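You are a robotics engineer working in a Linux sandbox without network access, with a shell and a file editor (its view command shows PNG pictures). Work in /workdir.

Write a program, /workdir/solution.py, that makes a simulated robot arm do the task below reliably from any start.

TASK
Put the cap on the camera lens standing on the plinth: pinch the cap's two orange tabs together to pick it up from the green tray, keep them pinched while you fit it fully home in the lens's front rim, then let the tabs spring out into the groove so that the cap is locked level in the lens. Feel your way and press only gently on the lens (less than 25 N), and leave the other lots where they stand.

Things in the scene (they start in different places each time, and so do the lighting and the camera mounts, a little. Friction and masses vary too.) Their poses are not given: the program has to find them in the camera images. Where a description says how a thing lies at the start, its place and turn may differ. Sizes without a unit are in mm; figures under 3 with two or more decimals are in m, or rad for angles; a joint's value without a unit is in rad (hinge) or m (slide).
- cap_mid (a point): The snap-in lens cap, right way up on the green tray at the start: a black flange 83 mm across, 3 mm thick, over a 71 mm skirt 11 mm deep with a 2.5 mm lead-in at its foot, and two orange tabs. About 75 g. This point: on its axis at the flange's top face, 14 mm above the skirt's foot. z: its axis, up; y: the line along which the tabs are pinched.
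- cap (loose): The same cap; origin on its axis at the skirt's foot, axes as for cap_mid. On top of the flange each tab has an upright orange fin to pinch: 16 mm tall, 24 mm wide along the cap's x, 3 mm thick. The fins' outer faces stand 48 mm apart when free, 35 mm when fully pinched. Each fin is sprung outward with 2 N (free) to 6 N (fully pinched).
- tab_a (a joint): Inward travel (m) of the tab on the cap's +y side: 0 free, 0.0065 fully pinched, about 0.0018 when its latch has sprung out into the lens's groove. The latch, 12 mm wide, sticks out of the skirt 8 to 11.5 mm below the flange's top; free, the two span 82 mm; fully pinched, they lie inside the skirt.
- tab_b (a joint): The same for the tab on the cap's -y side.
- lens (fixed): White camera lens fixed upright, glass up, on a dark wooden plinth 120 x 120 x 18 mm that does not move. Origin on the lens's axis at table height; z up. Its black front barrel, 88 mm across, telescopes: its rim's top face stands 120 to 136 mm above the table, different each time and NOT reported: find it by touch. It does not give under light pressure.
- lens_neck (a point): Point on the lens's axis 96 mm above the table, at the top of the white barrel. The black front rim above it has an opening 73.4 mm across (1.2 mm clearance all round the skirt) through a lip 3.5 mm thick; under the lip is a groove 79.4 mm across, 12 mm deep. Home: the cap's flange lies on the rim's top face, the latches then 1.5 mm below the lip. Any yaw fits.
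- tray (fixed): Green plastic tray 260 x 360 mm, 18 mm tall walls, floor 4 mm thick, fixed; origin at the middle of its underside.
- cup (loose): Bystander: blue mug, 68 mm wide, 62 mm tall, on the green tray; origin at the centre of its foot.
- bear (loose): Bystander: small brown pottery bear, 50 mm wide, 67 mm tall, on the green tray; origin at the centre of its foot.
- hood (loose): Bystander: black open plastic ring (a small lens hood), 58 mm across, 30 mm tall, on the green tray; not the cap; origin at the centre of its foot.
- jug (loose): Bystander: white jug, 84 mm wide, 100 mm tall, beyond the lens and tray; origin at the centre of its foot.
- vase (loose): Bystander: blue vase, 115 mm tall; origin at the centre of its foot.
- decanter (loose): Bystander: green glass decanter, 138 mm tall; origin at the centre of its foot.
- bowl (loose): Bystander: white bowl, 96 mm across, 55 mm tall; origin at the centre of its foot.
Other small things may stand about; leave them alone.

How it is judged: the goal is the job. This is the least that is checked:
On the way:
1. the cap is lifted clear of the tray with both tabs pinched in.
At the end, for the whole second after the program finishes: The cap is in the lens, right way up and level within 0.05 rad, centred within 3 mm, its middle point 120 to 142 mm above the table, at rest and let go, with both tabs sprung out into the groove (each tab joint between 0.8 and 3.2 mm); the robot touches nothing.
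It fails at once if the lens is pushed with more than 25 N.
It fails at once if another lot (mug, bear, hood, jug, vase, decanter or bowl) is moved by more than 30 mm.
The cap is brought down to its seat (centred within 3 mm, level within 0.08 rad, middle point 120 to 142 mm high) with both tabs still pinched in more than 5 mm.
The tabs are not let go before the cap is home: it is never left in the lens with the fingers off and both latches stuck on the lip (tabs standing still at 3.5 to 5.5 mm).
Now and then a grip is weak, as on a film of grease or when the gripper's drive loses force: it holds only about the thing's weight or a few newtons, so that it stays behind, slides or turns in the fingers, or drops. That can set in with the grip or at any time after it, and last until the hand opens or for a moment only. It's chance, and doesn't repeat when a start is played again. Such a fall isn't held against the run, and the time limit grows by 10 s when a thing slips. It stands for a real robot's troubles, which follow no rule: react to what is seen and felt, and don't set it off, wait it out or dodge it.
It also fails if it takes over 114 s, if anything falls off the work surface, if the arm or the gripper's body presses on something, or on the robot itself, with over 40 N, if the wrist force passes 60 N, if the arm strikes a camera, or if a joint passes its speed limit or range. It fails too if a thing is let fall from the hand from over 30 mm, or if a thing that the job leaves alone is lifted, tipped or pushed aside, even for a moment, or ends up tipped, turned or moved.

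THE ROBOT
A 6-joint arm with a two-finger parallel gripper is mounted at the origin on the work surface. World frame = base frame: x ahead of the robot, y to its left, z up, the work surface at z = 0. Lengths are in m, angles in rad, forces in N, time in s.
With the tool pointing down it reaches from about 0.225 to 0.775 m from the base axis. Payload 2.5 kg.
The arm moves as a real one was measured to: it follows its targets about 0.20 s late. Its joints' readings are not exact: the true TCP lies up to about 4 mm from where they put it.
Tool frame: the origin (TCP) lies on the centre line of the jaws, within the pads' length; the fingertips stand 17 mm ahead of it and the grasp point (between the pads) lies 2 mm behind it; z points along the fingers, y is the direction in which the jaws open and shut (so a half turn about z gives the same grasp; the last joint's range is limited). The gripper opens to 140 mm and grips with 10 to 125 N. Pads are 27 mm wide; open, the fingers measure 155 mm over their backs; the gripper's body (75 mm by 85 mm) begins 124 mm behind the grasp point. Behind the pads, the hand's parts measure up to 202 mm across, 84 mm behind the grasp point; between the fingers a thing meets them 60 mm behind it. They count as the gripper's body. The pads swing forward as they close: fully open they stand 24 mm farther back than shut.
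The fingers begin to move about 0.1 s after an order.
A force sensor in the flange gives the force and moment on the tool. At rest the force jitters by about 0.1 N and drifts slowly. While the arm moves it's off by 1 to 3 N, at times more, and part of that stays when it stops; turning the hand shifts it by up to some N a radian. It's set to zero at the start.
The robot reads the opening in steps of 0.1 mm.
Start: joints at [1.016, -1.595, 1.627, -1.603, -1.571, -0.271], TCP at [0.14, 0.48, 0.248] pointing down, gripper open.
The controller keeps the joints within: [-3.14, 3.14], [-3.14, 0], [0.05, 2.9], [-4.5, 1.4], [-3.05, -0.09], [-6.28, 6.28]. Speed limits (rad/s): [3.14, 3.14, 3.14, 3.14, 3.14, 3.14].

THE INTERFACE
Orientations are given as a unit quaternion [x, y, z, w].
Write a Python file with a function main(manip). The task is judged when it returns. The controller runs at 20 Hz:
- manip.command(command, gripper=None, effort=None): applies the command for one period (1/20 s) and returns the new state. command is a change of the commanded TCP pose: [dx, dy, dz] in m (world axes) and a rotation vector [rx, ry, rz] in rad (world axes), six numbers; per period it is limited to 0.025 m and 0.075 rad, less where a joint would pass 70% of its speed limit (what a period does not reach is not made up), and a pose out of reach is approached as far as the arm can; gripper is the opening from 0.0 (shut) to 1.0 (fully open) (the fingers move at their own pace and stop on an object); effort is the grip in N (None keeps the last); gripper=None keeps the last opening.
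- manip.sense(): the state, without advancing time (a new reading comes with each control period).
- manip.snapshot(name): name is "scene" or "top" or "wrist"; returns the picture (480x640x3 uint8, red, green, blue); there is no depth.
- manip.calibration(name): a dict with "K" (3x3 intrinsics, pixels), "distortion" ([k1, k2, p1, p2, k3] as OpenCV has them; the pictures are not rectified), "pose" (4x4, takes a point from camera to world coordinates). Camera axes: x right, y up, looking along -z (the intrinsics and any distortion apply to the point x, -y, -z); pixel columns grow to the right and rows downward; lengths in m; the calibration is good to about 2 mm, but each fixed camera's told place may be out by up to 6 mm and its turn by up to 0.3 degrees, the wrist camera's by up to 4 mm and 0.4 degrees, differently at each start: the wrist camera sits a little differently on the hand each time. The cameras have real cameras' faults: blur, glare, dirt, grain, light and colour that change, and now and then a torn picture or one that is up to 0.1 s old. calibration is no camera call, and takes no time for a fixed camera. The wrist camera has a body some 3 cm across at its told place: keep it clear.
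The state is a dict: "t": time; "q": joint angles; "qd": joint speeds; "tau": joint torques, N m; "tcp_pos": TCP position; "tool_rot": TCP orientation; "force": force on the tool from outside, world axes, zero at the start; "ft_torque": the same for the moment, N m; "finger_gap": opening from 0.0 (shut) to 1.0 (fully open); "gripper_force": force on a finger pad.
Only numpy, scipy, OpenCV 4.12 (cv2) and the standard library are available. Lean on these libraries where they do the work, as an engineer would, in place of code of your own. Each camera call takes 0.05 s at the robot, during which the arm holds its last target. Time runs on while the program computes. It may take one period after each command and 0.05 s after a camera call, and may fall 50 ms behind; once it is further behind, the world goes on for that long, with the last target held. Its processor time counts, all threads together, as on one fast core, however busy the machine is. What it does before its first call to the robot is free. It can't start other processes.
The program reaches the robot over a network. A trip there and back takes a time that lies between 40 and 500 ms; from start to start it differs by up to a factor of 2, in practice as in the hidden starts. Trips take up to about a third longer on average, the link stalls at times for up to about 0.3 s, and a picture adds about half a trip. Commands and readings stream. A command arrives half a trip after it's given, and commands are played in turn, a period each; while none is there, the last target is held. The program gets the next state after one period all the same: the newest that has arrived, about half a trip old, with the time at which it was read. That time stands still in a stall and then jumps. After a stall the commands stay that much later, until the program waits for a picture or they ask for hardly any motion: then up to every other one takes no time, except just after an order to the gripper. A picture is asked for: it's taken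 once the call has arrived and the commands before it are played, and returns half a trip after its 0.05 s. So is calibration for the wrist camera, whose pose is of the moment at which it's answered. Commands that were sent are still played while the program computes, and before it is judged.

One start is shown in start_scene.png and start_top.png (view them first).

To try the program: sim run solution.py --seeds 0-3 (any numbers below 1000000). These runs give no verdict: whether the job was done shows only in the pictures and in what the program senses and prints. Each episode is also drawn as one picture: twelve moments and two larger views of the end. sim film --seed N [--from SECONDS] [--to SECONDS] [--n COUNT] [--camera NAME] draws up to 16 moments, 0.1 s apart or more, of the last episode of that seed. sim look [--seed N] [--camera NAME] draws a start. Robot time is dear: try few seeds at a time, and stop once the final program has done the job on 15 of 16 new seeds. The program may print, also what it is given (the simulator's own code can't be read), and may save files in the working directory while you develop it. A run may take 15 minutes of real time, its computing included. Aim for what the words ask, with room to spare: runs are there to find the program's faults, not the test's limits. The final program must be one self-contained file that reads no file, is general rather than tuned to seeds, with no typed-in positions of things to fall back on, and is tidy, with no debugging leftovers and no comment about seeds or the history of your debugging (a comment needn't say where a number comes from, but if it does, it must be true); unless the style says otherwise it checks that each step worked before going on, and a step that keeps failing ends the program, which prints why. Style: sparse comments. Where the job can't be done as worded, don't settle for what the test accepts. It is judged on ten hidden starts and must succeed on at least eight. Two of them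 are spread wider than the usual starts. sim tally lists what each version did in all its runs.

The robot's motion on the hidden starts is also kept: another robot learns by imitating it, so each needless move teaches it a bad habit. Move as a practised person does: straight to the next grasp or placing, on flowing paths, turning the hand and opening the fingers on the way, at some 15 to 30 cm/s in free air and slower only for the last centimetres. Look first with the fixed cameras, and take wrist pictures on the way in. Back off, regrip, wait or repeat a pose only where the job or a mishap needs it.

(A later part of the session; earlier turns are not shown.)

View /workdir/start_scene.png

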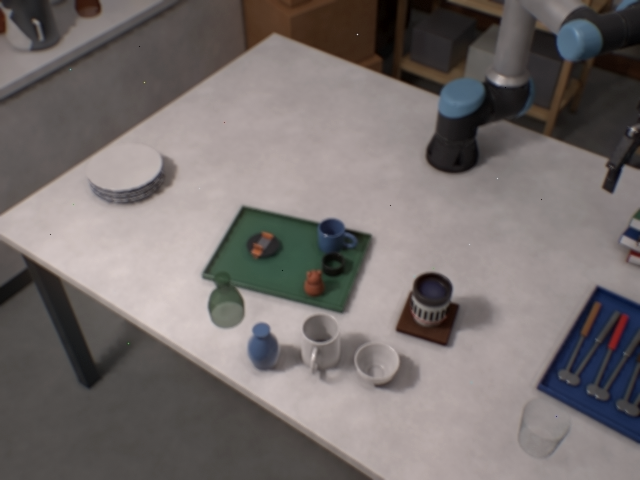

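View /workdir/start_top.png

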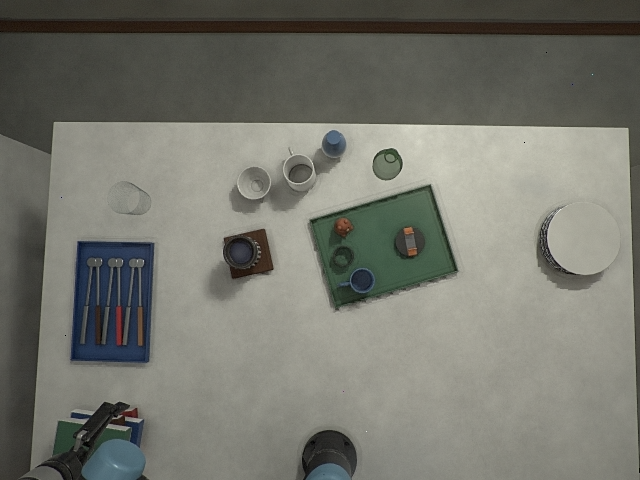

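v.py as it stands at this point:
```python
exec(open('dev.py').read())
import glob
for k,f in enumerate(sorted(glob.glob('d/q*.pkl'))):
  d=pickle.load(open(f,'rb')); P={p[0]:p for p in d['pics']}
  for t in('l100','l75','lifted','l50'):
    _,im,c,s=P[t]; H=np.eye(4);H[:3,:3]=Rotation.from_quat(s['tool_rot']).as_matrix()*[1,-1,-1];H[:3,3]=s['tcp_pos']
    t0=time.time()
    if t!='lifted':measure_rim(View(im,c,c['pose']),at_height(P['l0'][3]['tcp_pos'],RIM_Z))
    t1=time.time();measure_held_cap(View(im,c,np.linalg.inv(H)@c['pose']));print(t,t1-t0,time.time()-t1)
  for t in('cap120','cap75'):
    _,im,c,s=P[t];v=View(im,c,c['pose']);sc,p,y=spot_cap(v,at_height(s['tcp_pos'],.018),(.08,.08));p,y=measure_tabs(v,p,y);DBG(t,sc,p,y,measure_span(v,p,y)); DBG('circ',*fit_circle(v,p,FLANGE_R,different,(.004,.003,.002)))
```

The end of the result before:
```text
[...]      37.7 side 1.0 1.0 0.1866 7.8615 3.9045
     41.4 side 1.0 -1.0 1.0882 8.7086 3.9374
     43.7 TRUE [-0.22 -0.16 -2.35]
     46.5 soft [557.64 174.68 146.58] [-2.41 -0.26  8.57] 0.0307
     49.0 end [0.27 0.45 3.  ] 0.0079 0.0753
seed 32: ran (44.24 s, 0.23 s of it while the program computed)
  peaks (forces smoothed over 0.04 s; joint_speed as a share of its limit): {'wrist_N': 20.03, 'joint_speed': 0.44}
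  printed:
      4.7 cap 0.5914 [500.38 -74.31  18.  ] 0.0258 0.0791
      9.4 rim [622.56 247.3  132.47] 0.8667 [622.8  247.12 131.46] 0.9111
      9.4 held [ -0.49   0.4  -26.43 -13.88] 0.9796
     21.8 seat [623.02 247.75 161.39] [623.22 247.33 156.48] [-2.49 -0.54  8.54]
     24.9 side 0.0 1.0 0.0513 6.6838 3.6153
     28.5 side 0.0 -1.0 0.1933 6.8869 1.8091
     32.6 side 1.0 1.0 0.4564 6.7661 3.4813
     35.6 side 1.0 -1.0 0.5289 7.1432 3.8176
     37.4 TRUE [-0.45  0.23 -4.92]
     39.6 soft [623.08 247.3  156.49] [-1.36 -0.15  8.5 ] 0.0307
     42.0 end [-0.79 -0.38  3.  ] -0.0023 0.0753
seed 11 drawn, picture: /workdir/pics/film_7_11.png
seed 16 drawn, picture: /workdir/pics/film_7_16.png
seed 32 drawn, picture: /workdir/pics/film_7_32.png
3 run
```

```bash
cd /workdir; cat > plot.py <<'E'
import pickle,glob,sys,numpy as np,cv2
from scipy.spatial.transform import Rotation
def plot(f,t0=0,t1=999):
    d=pickle.load(open(f,'rb')); L=[l for l in d['log']]
    cmd=d['s0']['tcp_pos']+np.cumsum([l[0][:3] for l in L],0)
    t=np.array([l[3]['t'] for l in L]);k=(t>t0)&(t<t1);g=lambda n:np.array([l[3][n] for l in L])[k]
    cmd=cmd[k];t=t[k];P=g('tcp_pos')
    rows=[('z',np.c_[cmd[:,2],P[:,2]]*1e3),('xy',np.c_[cmd[:,:2]-P[-1,:2],P[:,:2]-P[-1,:2]]*1e3),('F',g('force')),('gap,gf',np.c_[g('finger_gap')*140,g('gripper_force')])]
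    im=np.full((880,640,3),255,np.uint8)
    for i,(n,Y) in enumerate(rows):
        lo,hi=Y.min(),Y.max()+1e-6
        for v in np.linspace(lo,hi,5): y=int(i*220+210-(v-lo)/(hi-lo)*190);cv2.line(im,(0,y),(640,y),(220,)*3);cv2.putText(im,'%.1f'%v,(0,y),0,.4,(0,0,0))
        for y,c in zip(Y.T,[(0,0,255),(0,160,0),(255,0,0),(0,0,0)]):
            cv2.polylines(im,[np.c_[40+(t-t[0])/(t[-1]-t[0])*590,i*220+210-(y-lo)/(hi-lo)*190].astype(np.int32)],False,c)
        cv2.putText(im,n+' t=%.1f..%.1f'%(t[0],t[-1]),(200,i*220+14),0,.5,(0,0,0))
    return im
if __name__=='__main__':
    F=sorted(glob.glob('d/r*.pkl'))
    cv2.imwrite('a.png',np.hstack([plot(F[int(a.split(':')[0])],*map(float,a.split(':')[1:])) for a in sys.argv[1:]]))
E
python3 - <<'E'
import pickle,glob,cv2,numpy as np
R=[]
for f in sorted(glob.glob('d/r*.pkl')):
    d=pickle.load(open(f,'rb'));print(f,d['log'][-1][3]['t']);R.append(np.hstack([p[1][...,::-1] for p in d['pics'] if p[0]=='wrist'][:3]))
cv2.imwrite('b.png',np.vstack(R))
E
```

View /workdir/b.png

View /workdir/pics/film_7_11.png

```text
d/r1799213786353.pkl 42.0417
d/r1799213793058.pkl 48.9917
d/r1799213800366.pkl 57.7083
```

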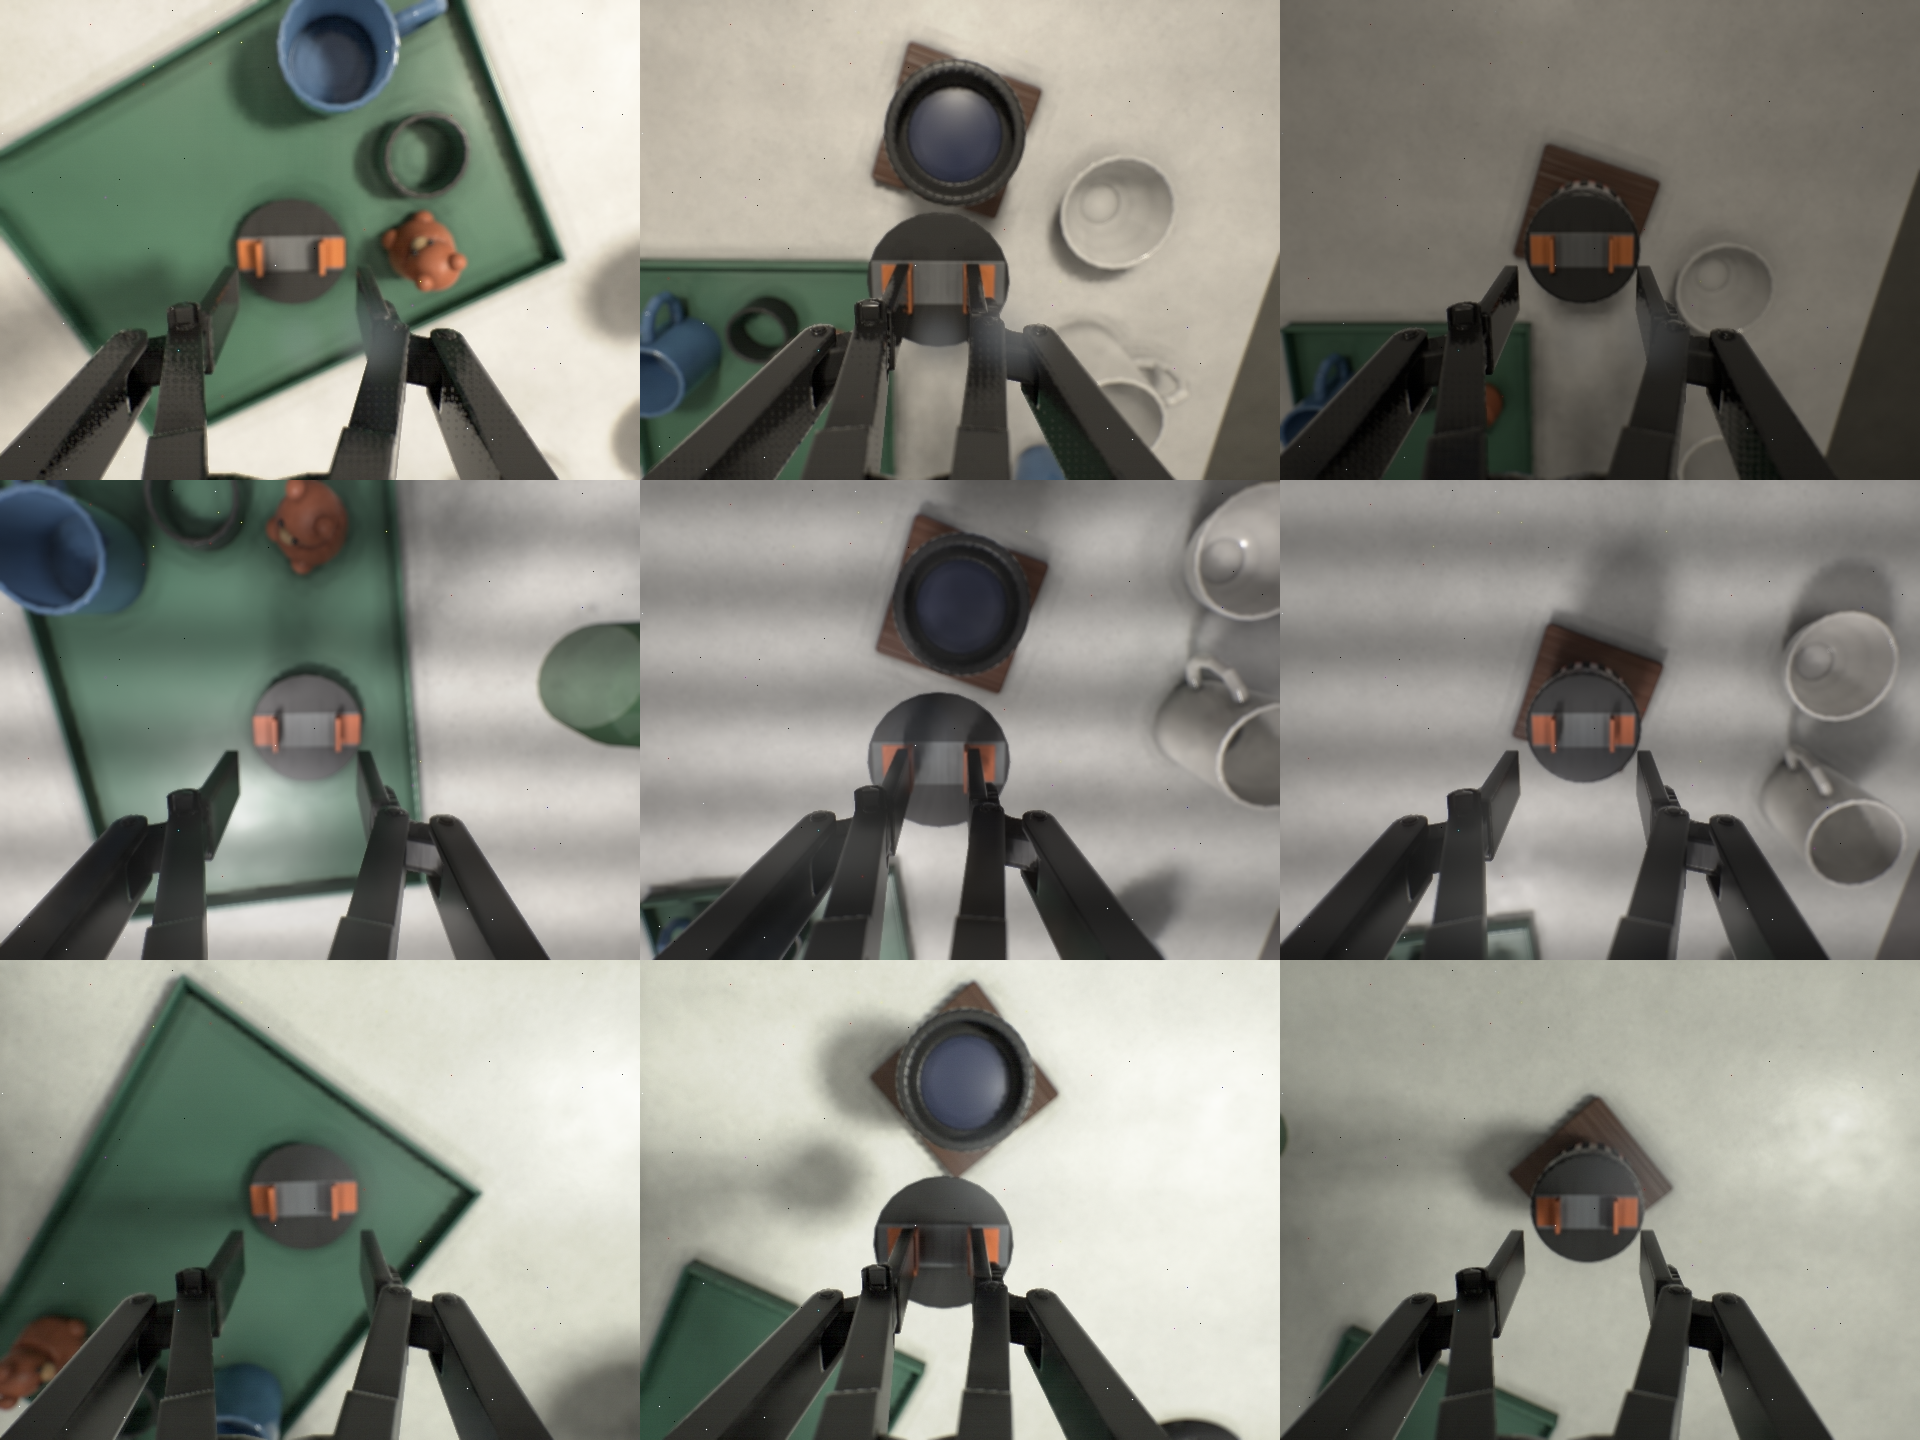

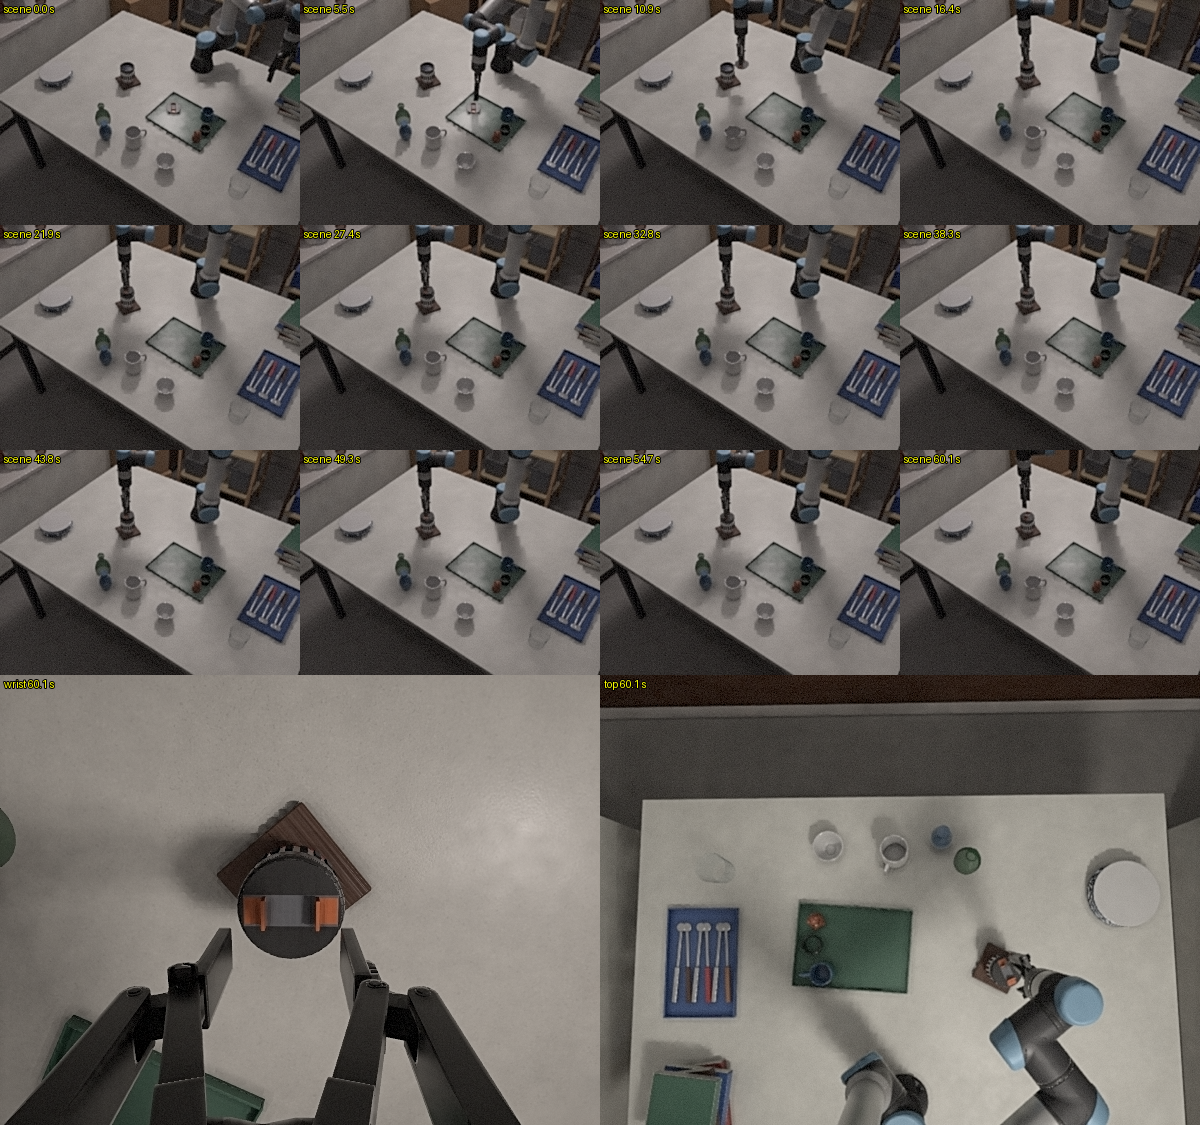

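```bash
cd /workdir; python3 plot.py 0:11:22.5 1:13:28 2:11.5:25; cp a.png b.png; python3 plot.py 0:5.5:10 2:5.5:10.5 2:44:56.5;cp a.png c.png;  python3 plot.py 0:37.4:40.8 1:43.7:48
```

View /workdir/b.png

View /workdir/c.png

View /workdir/a.png

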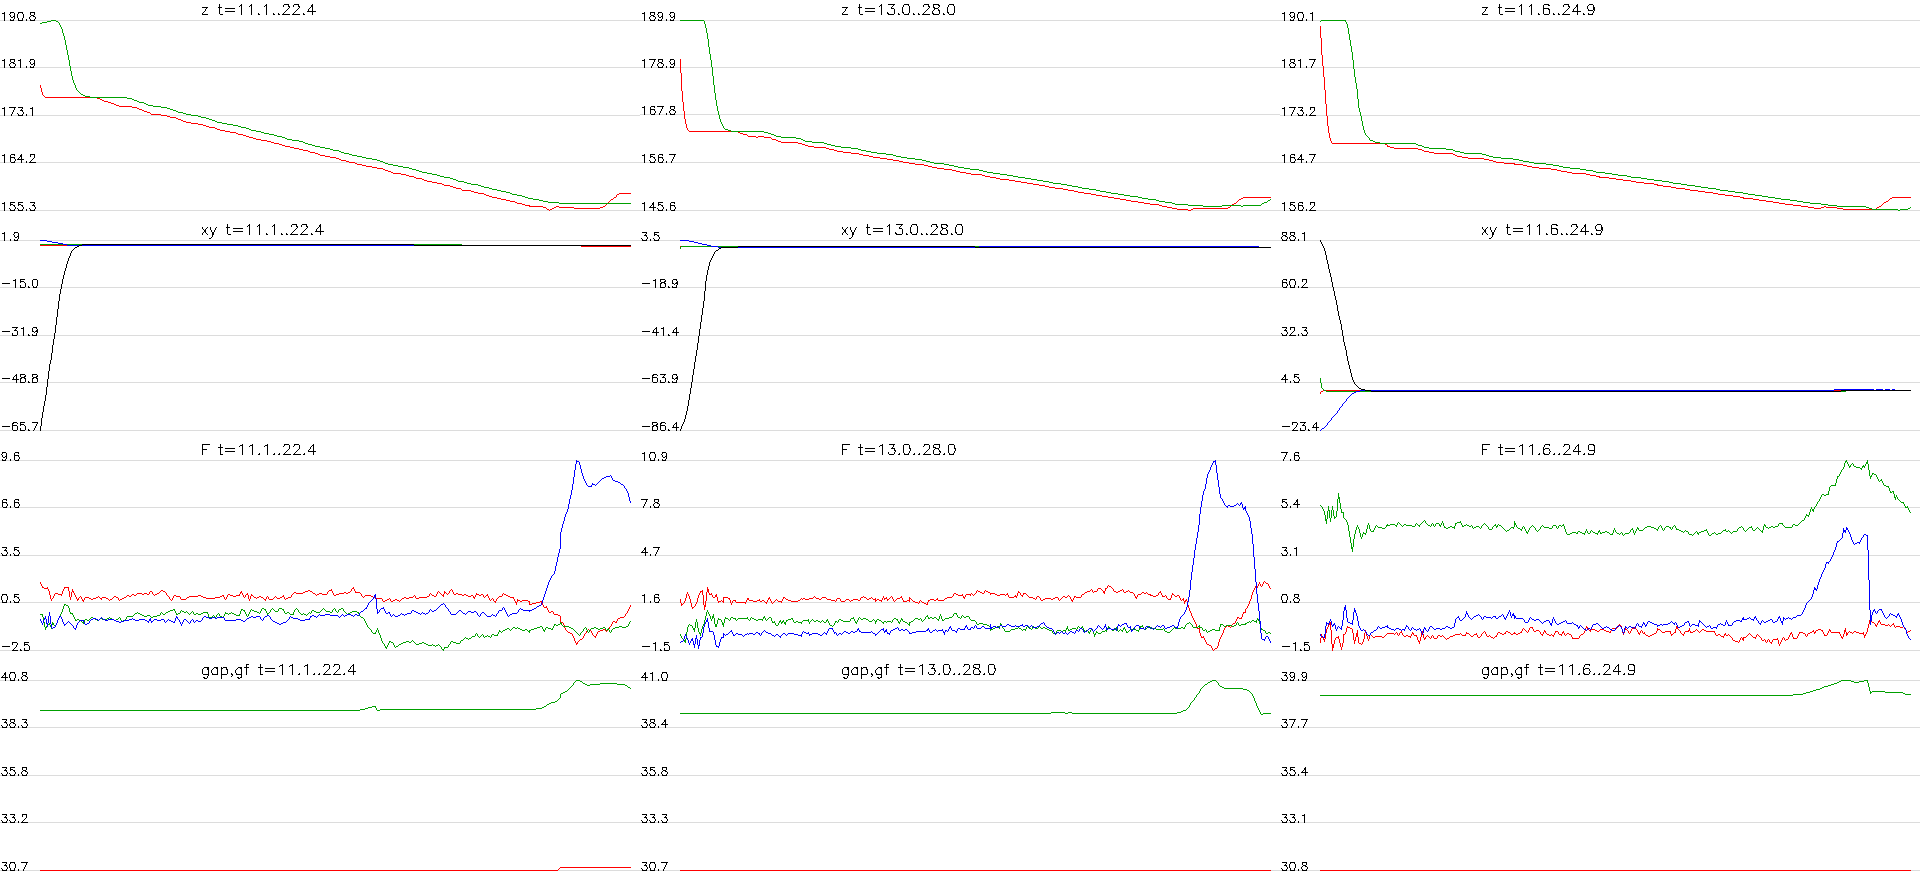

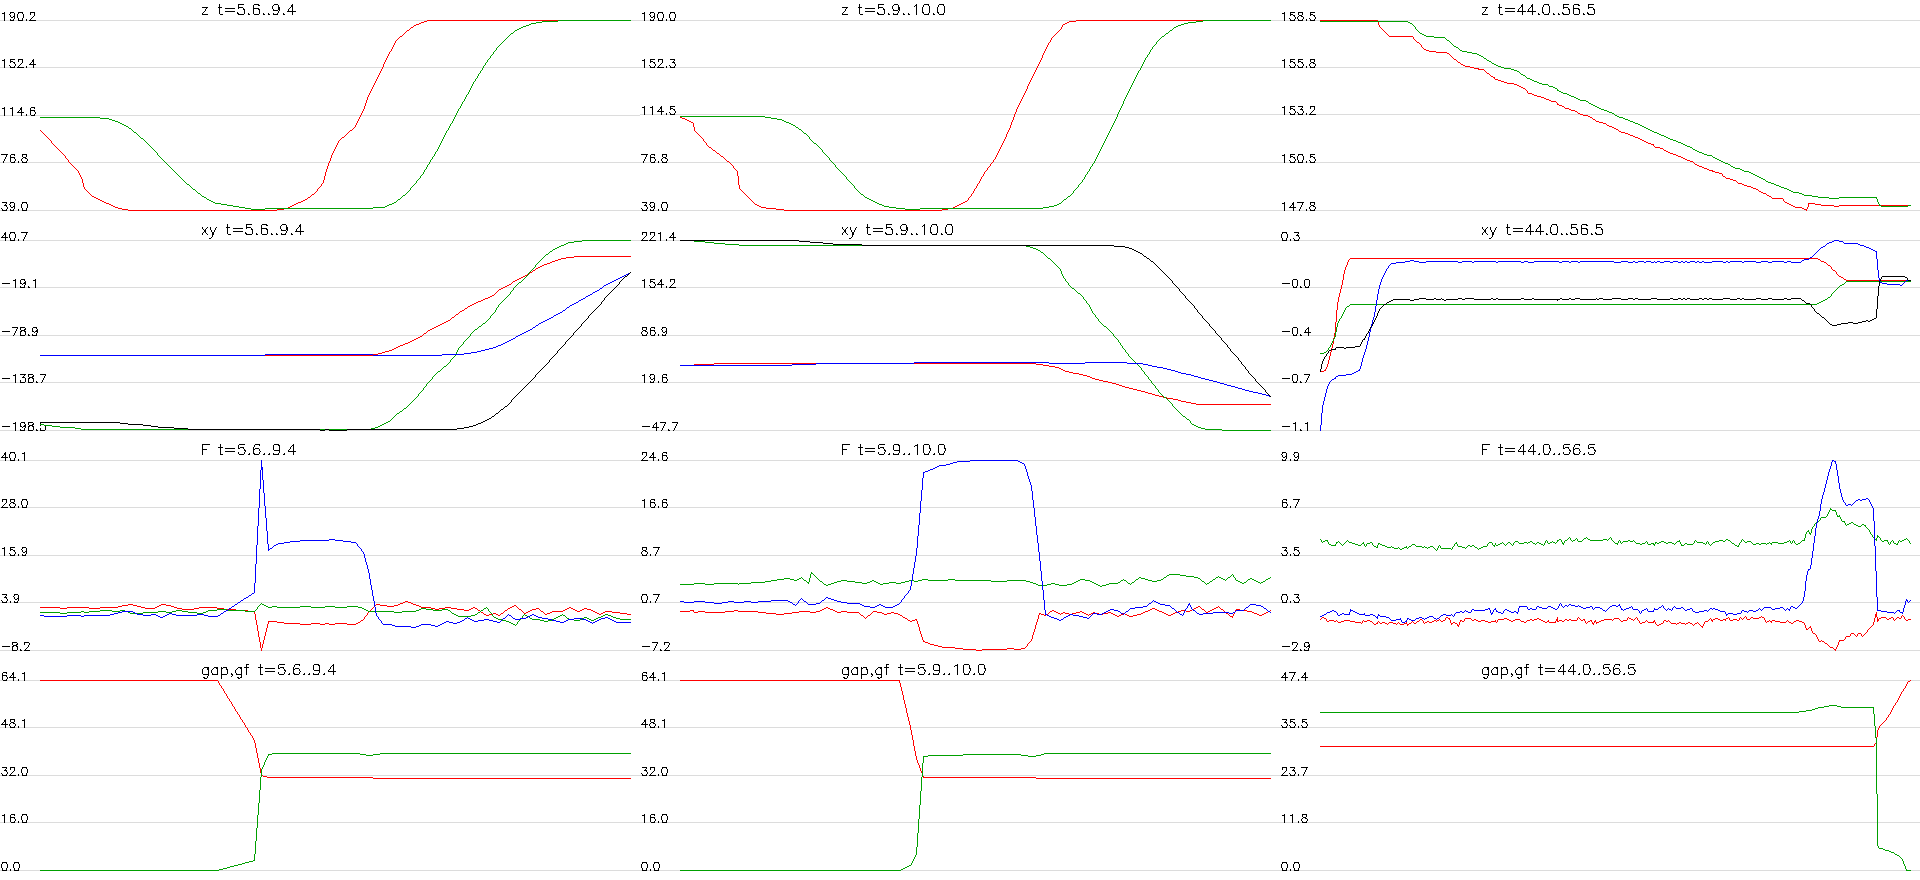

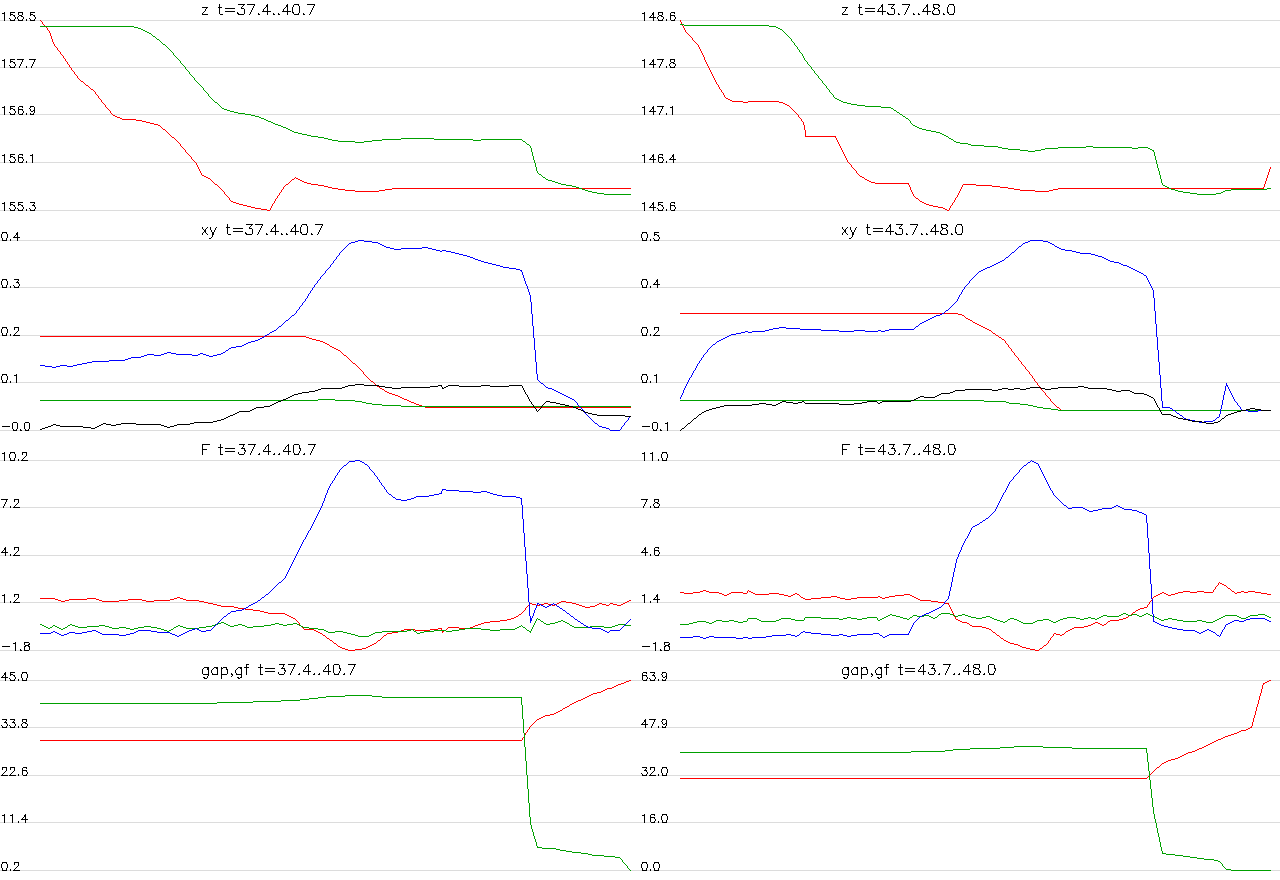

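```bash
cd /workdir; cat > v.py <<'E'
import pickle,glob,cv2,numpy as np
from scipy.spatial.transform import Rotation
R=[]
for f in sorted(glob.glob('d/r*.pkl'))[-3:]:
    d=pickle.load(open(f,'rb'));D={x[0]:x for x in d['dbg']};home=D['seat'][2][0]
    S=[l[3] for l in d['log'] if D['seat'][1]+1.5<l[3]['t']<D['TRUE'][1]]
    A=Rotation.from_quat(S[0]['tool_rot']).as_matrix()*[1,-1,-1]
    P=(np.array([s['tcp_pos'] for s in S])-home)@A*1e3;F=np.array([s['force'] for s in S])@A
    c=[]
    for ax in(0,1):
        im=np.full((400,500,3),255,np.uint8)
        for i in range(-5,6): cv2.line(im,(250+50*i,0),(250+50*i,400),(0 if i==0 else 210,)*3)
        for p,q in zip(P[:,ax],F[:,ax]-np.median(F[:,ax])): cv2.circle(im,(int(250+50*p),int(200-20*q)),1,(0,0,255))
        c.append(im)
    R.append(np.vstack(c))
cv2.imwrite('a.png',np.hstack(R))
E
python3 v.py
```

View /workdir/a.png

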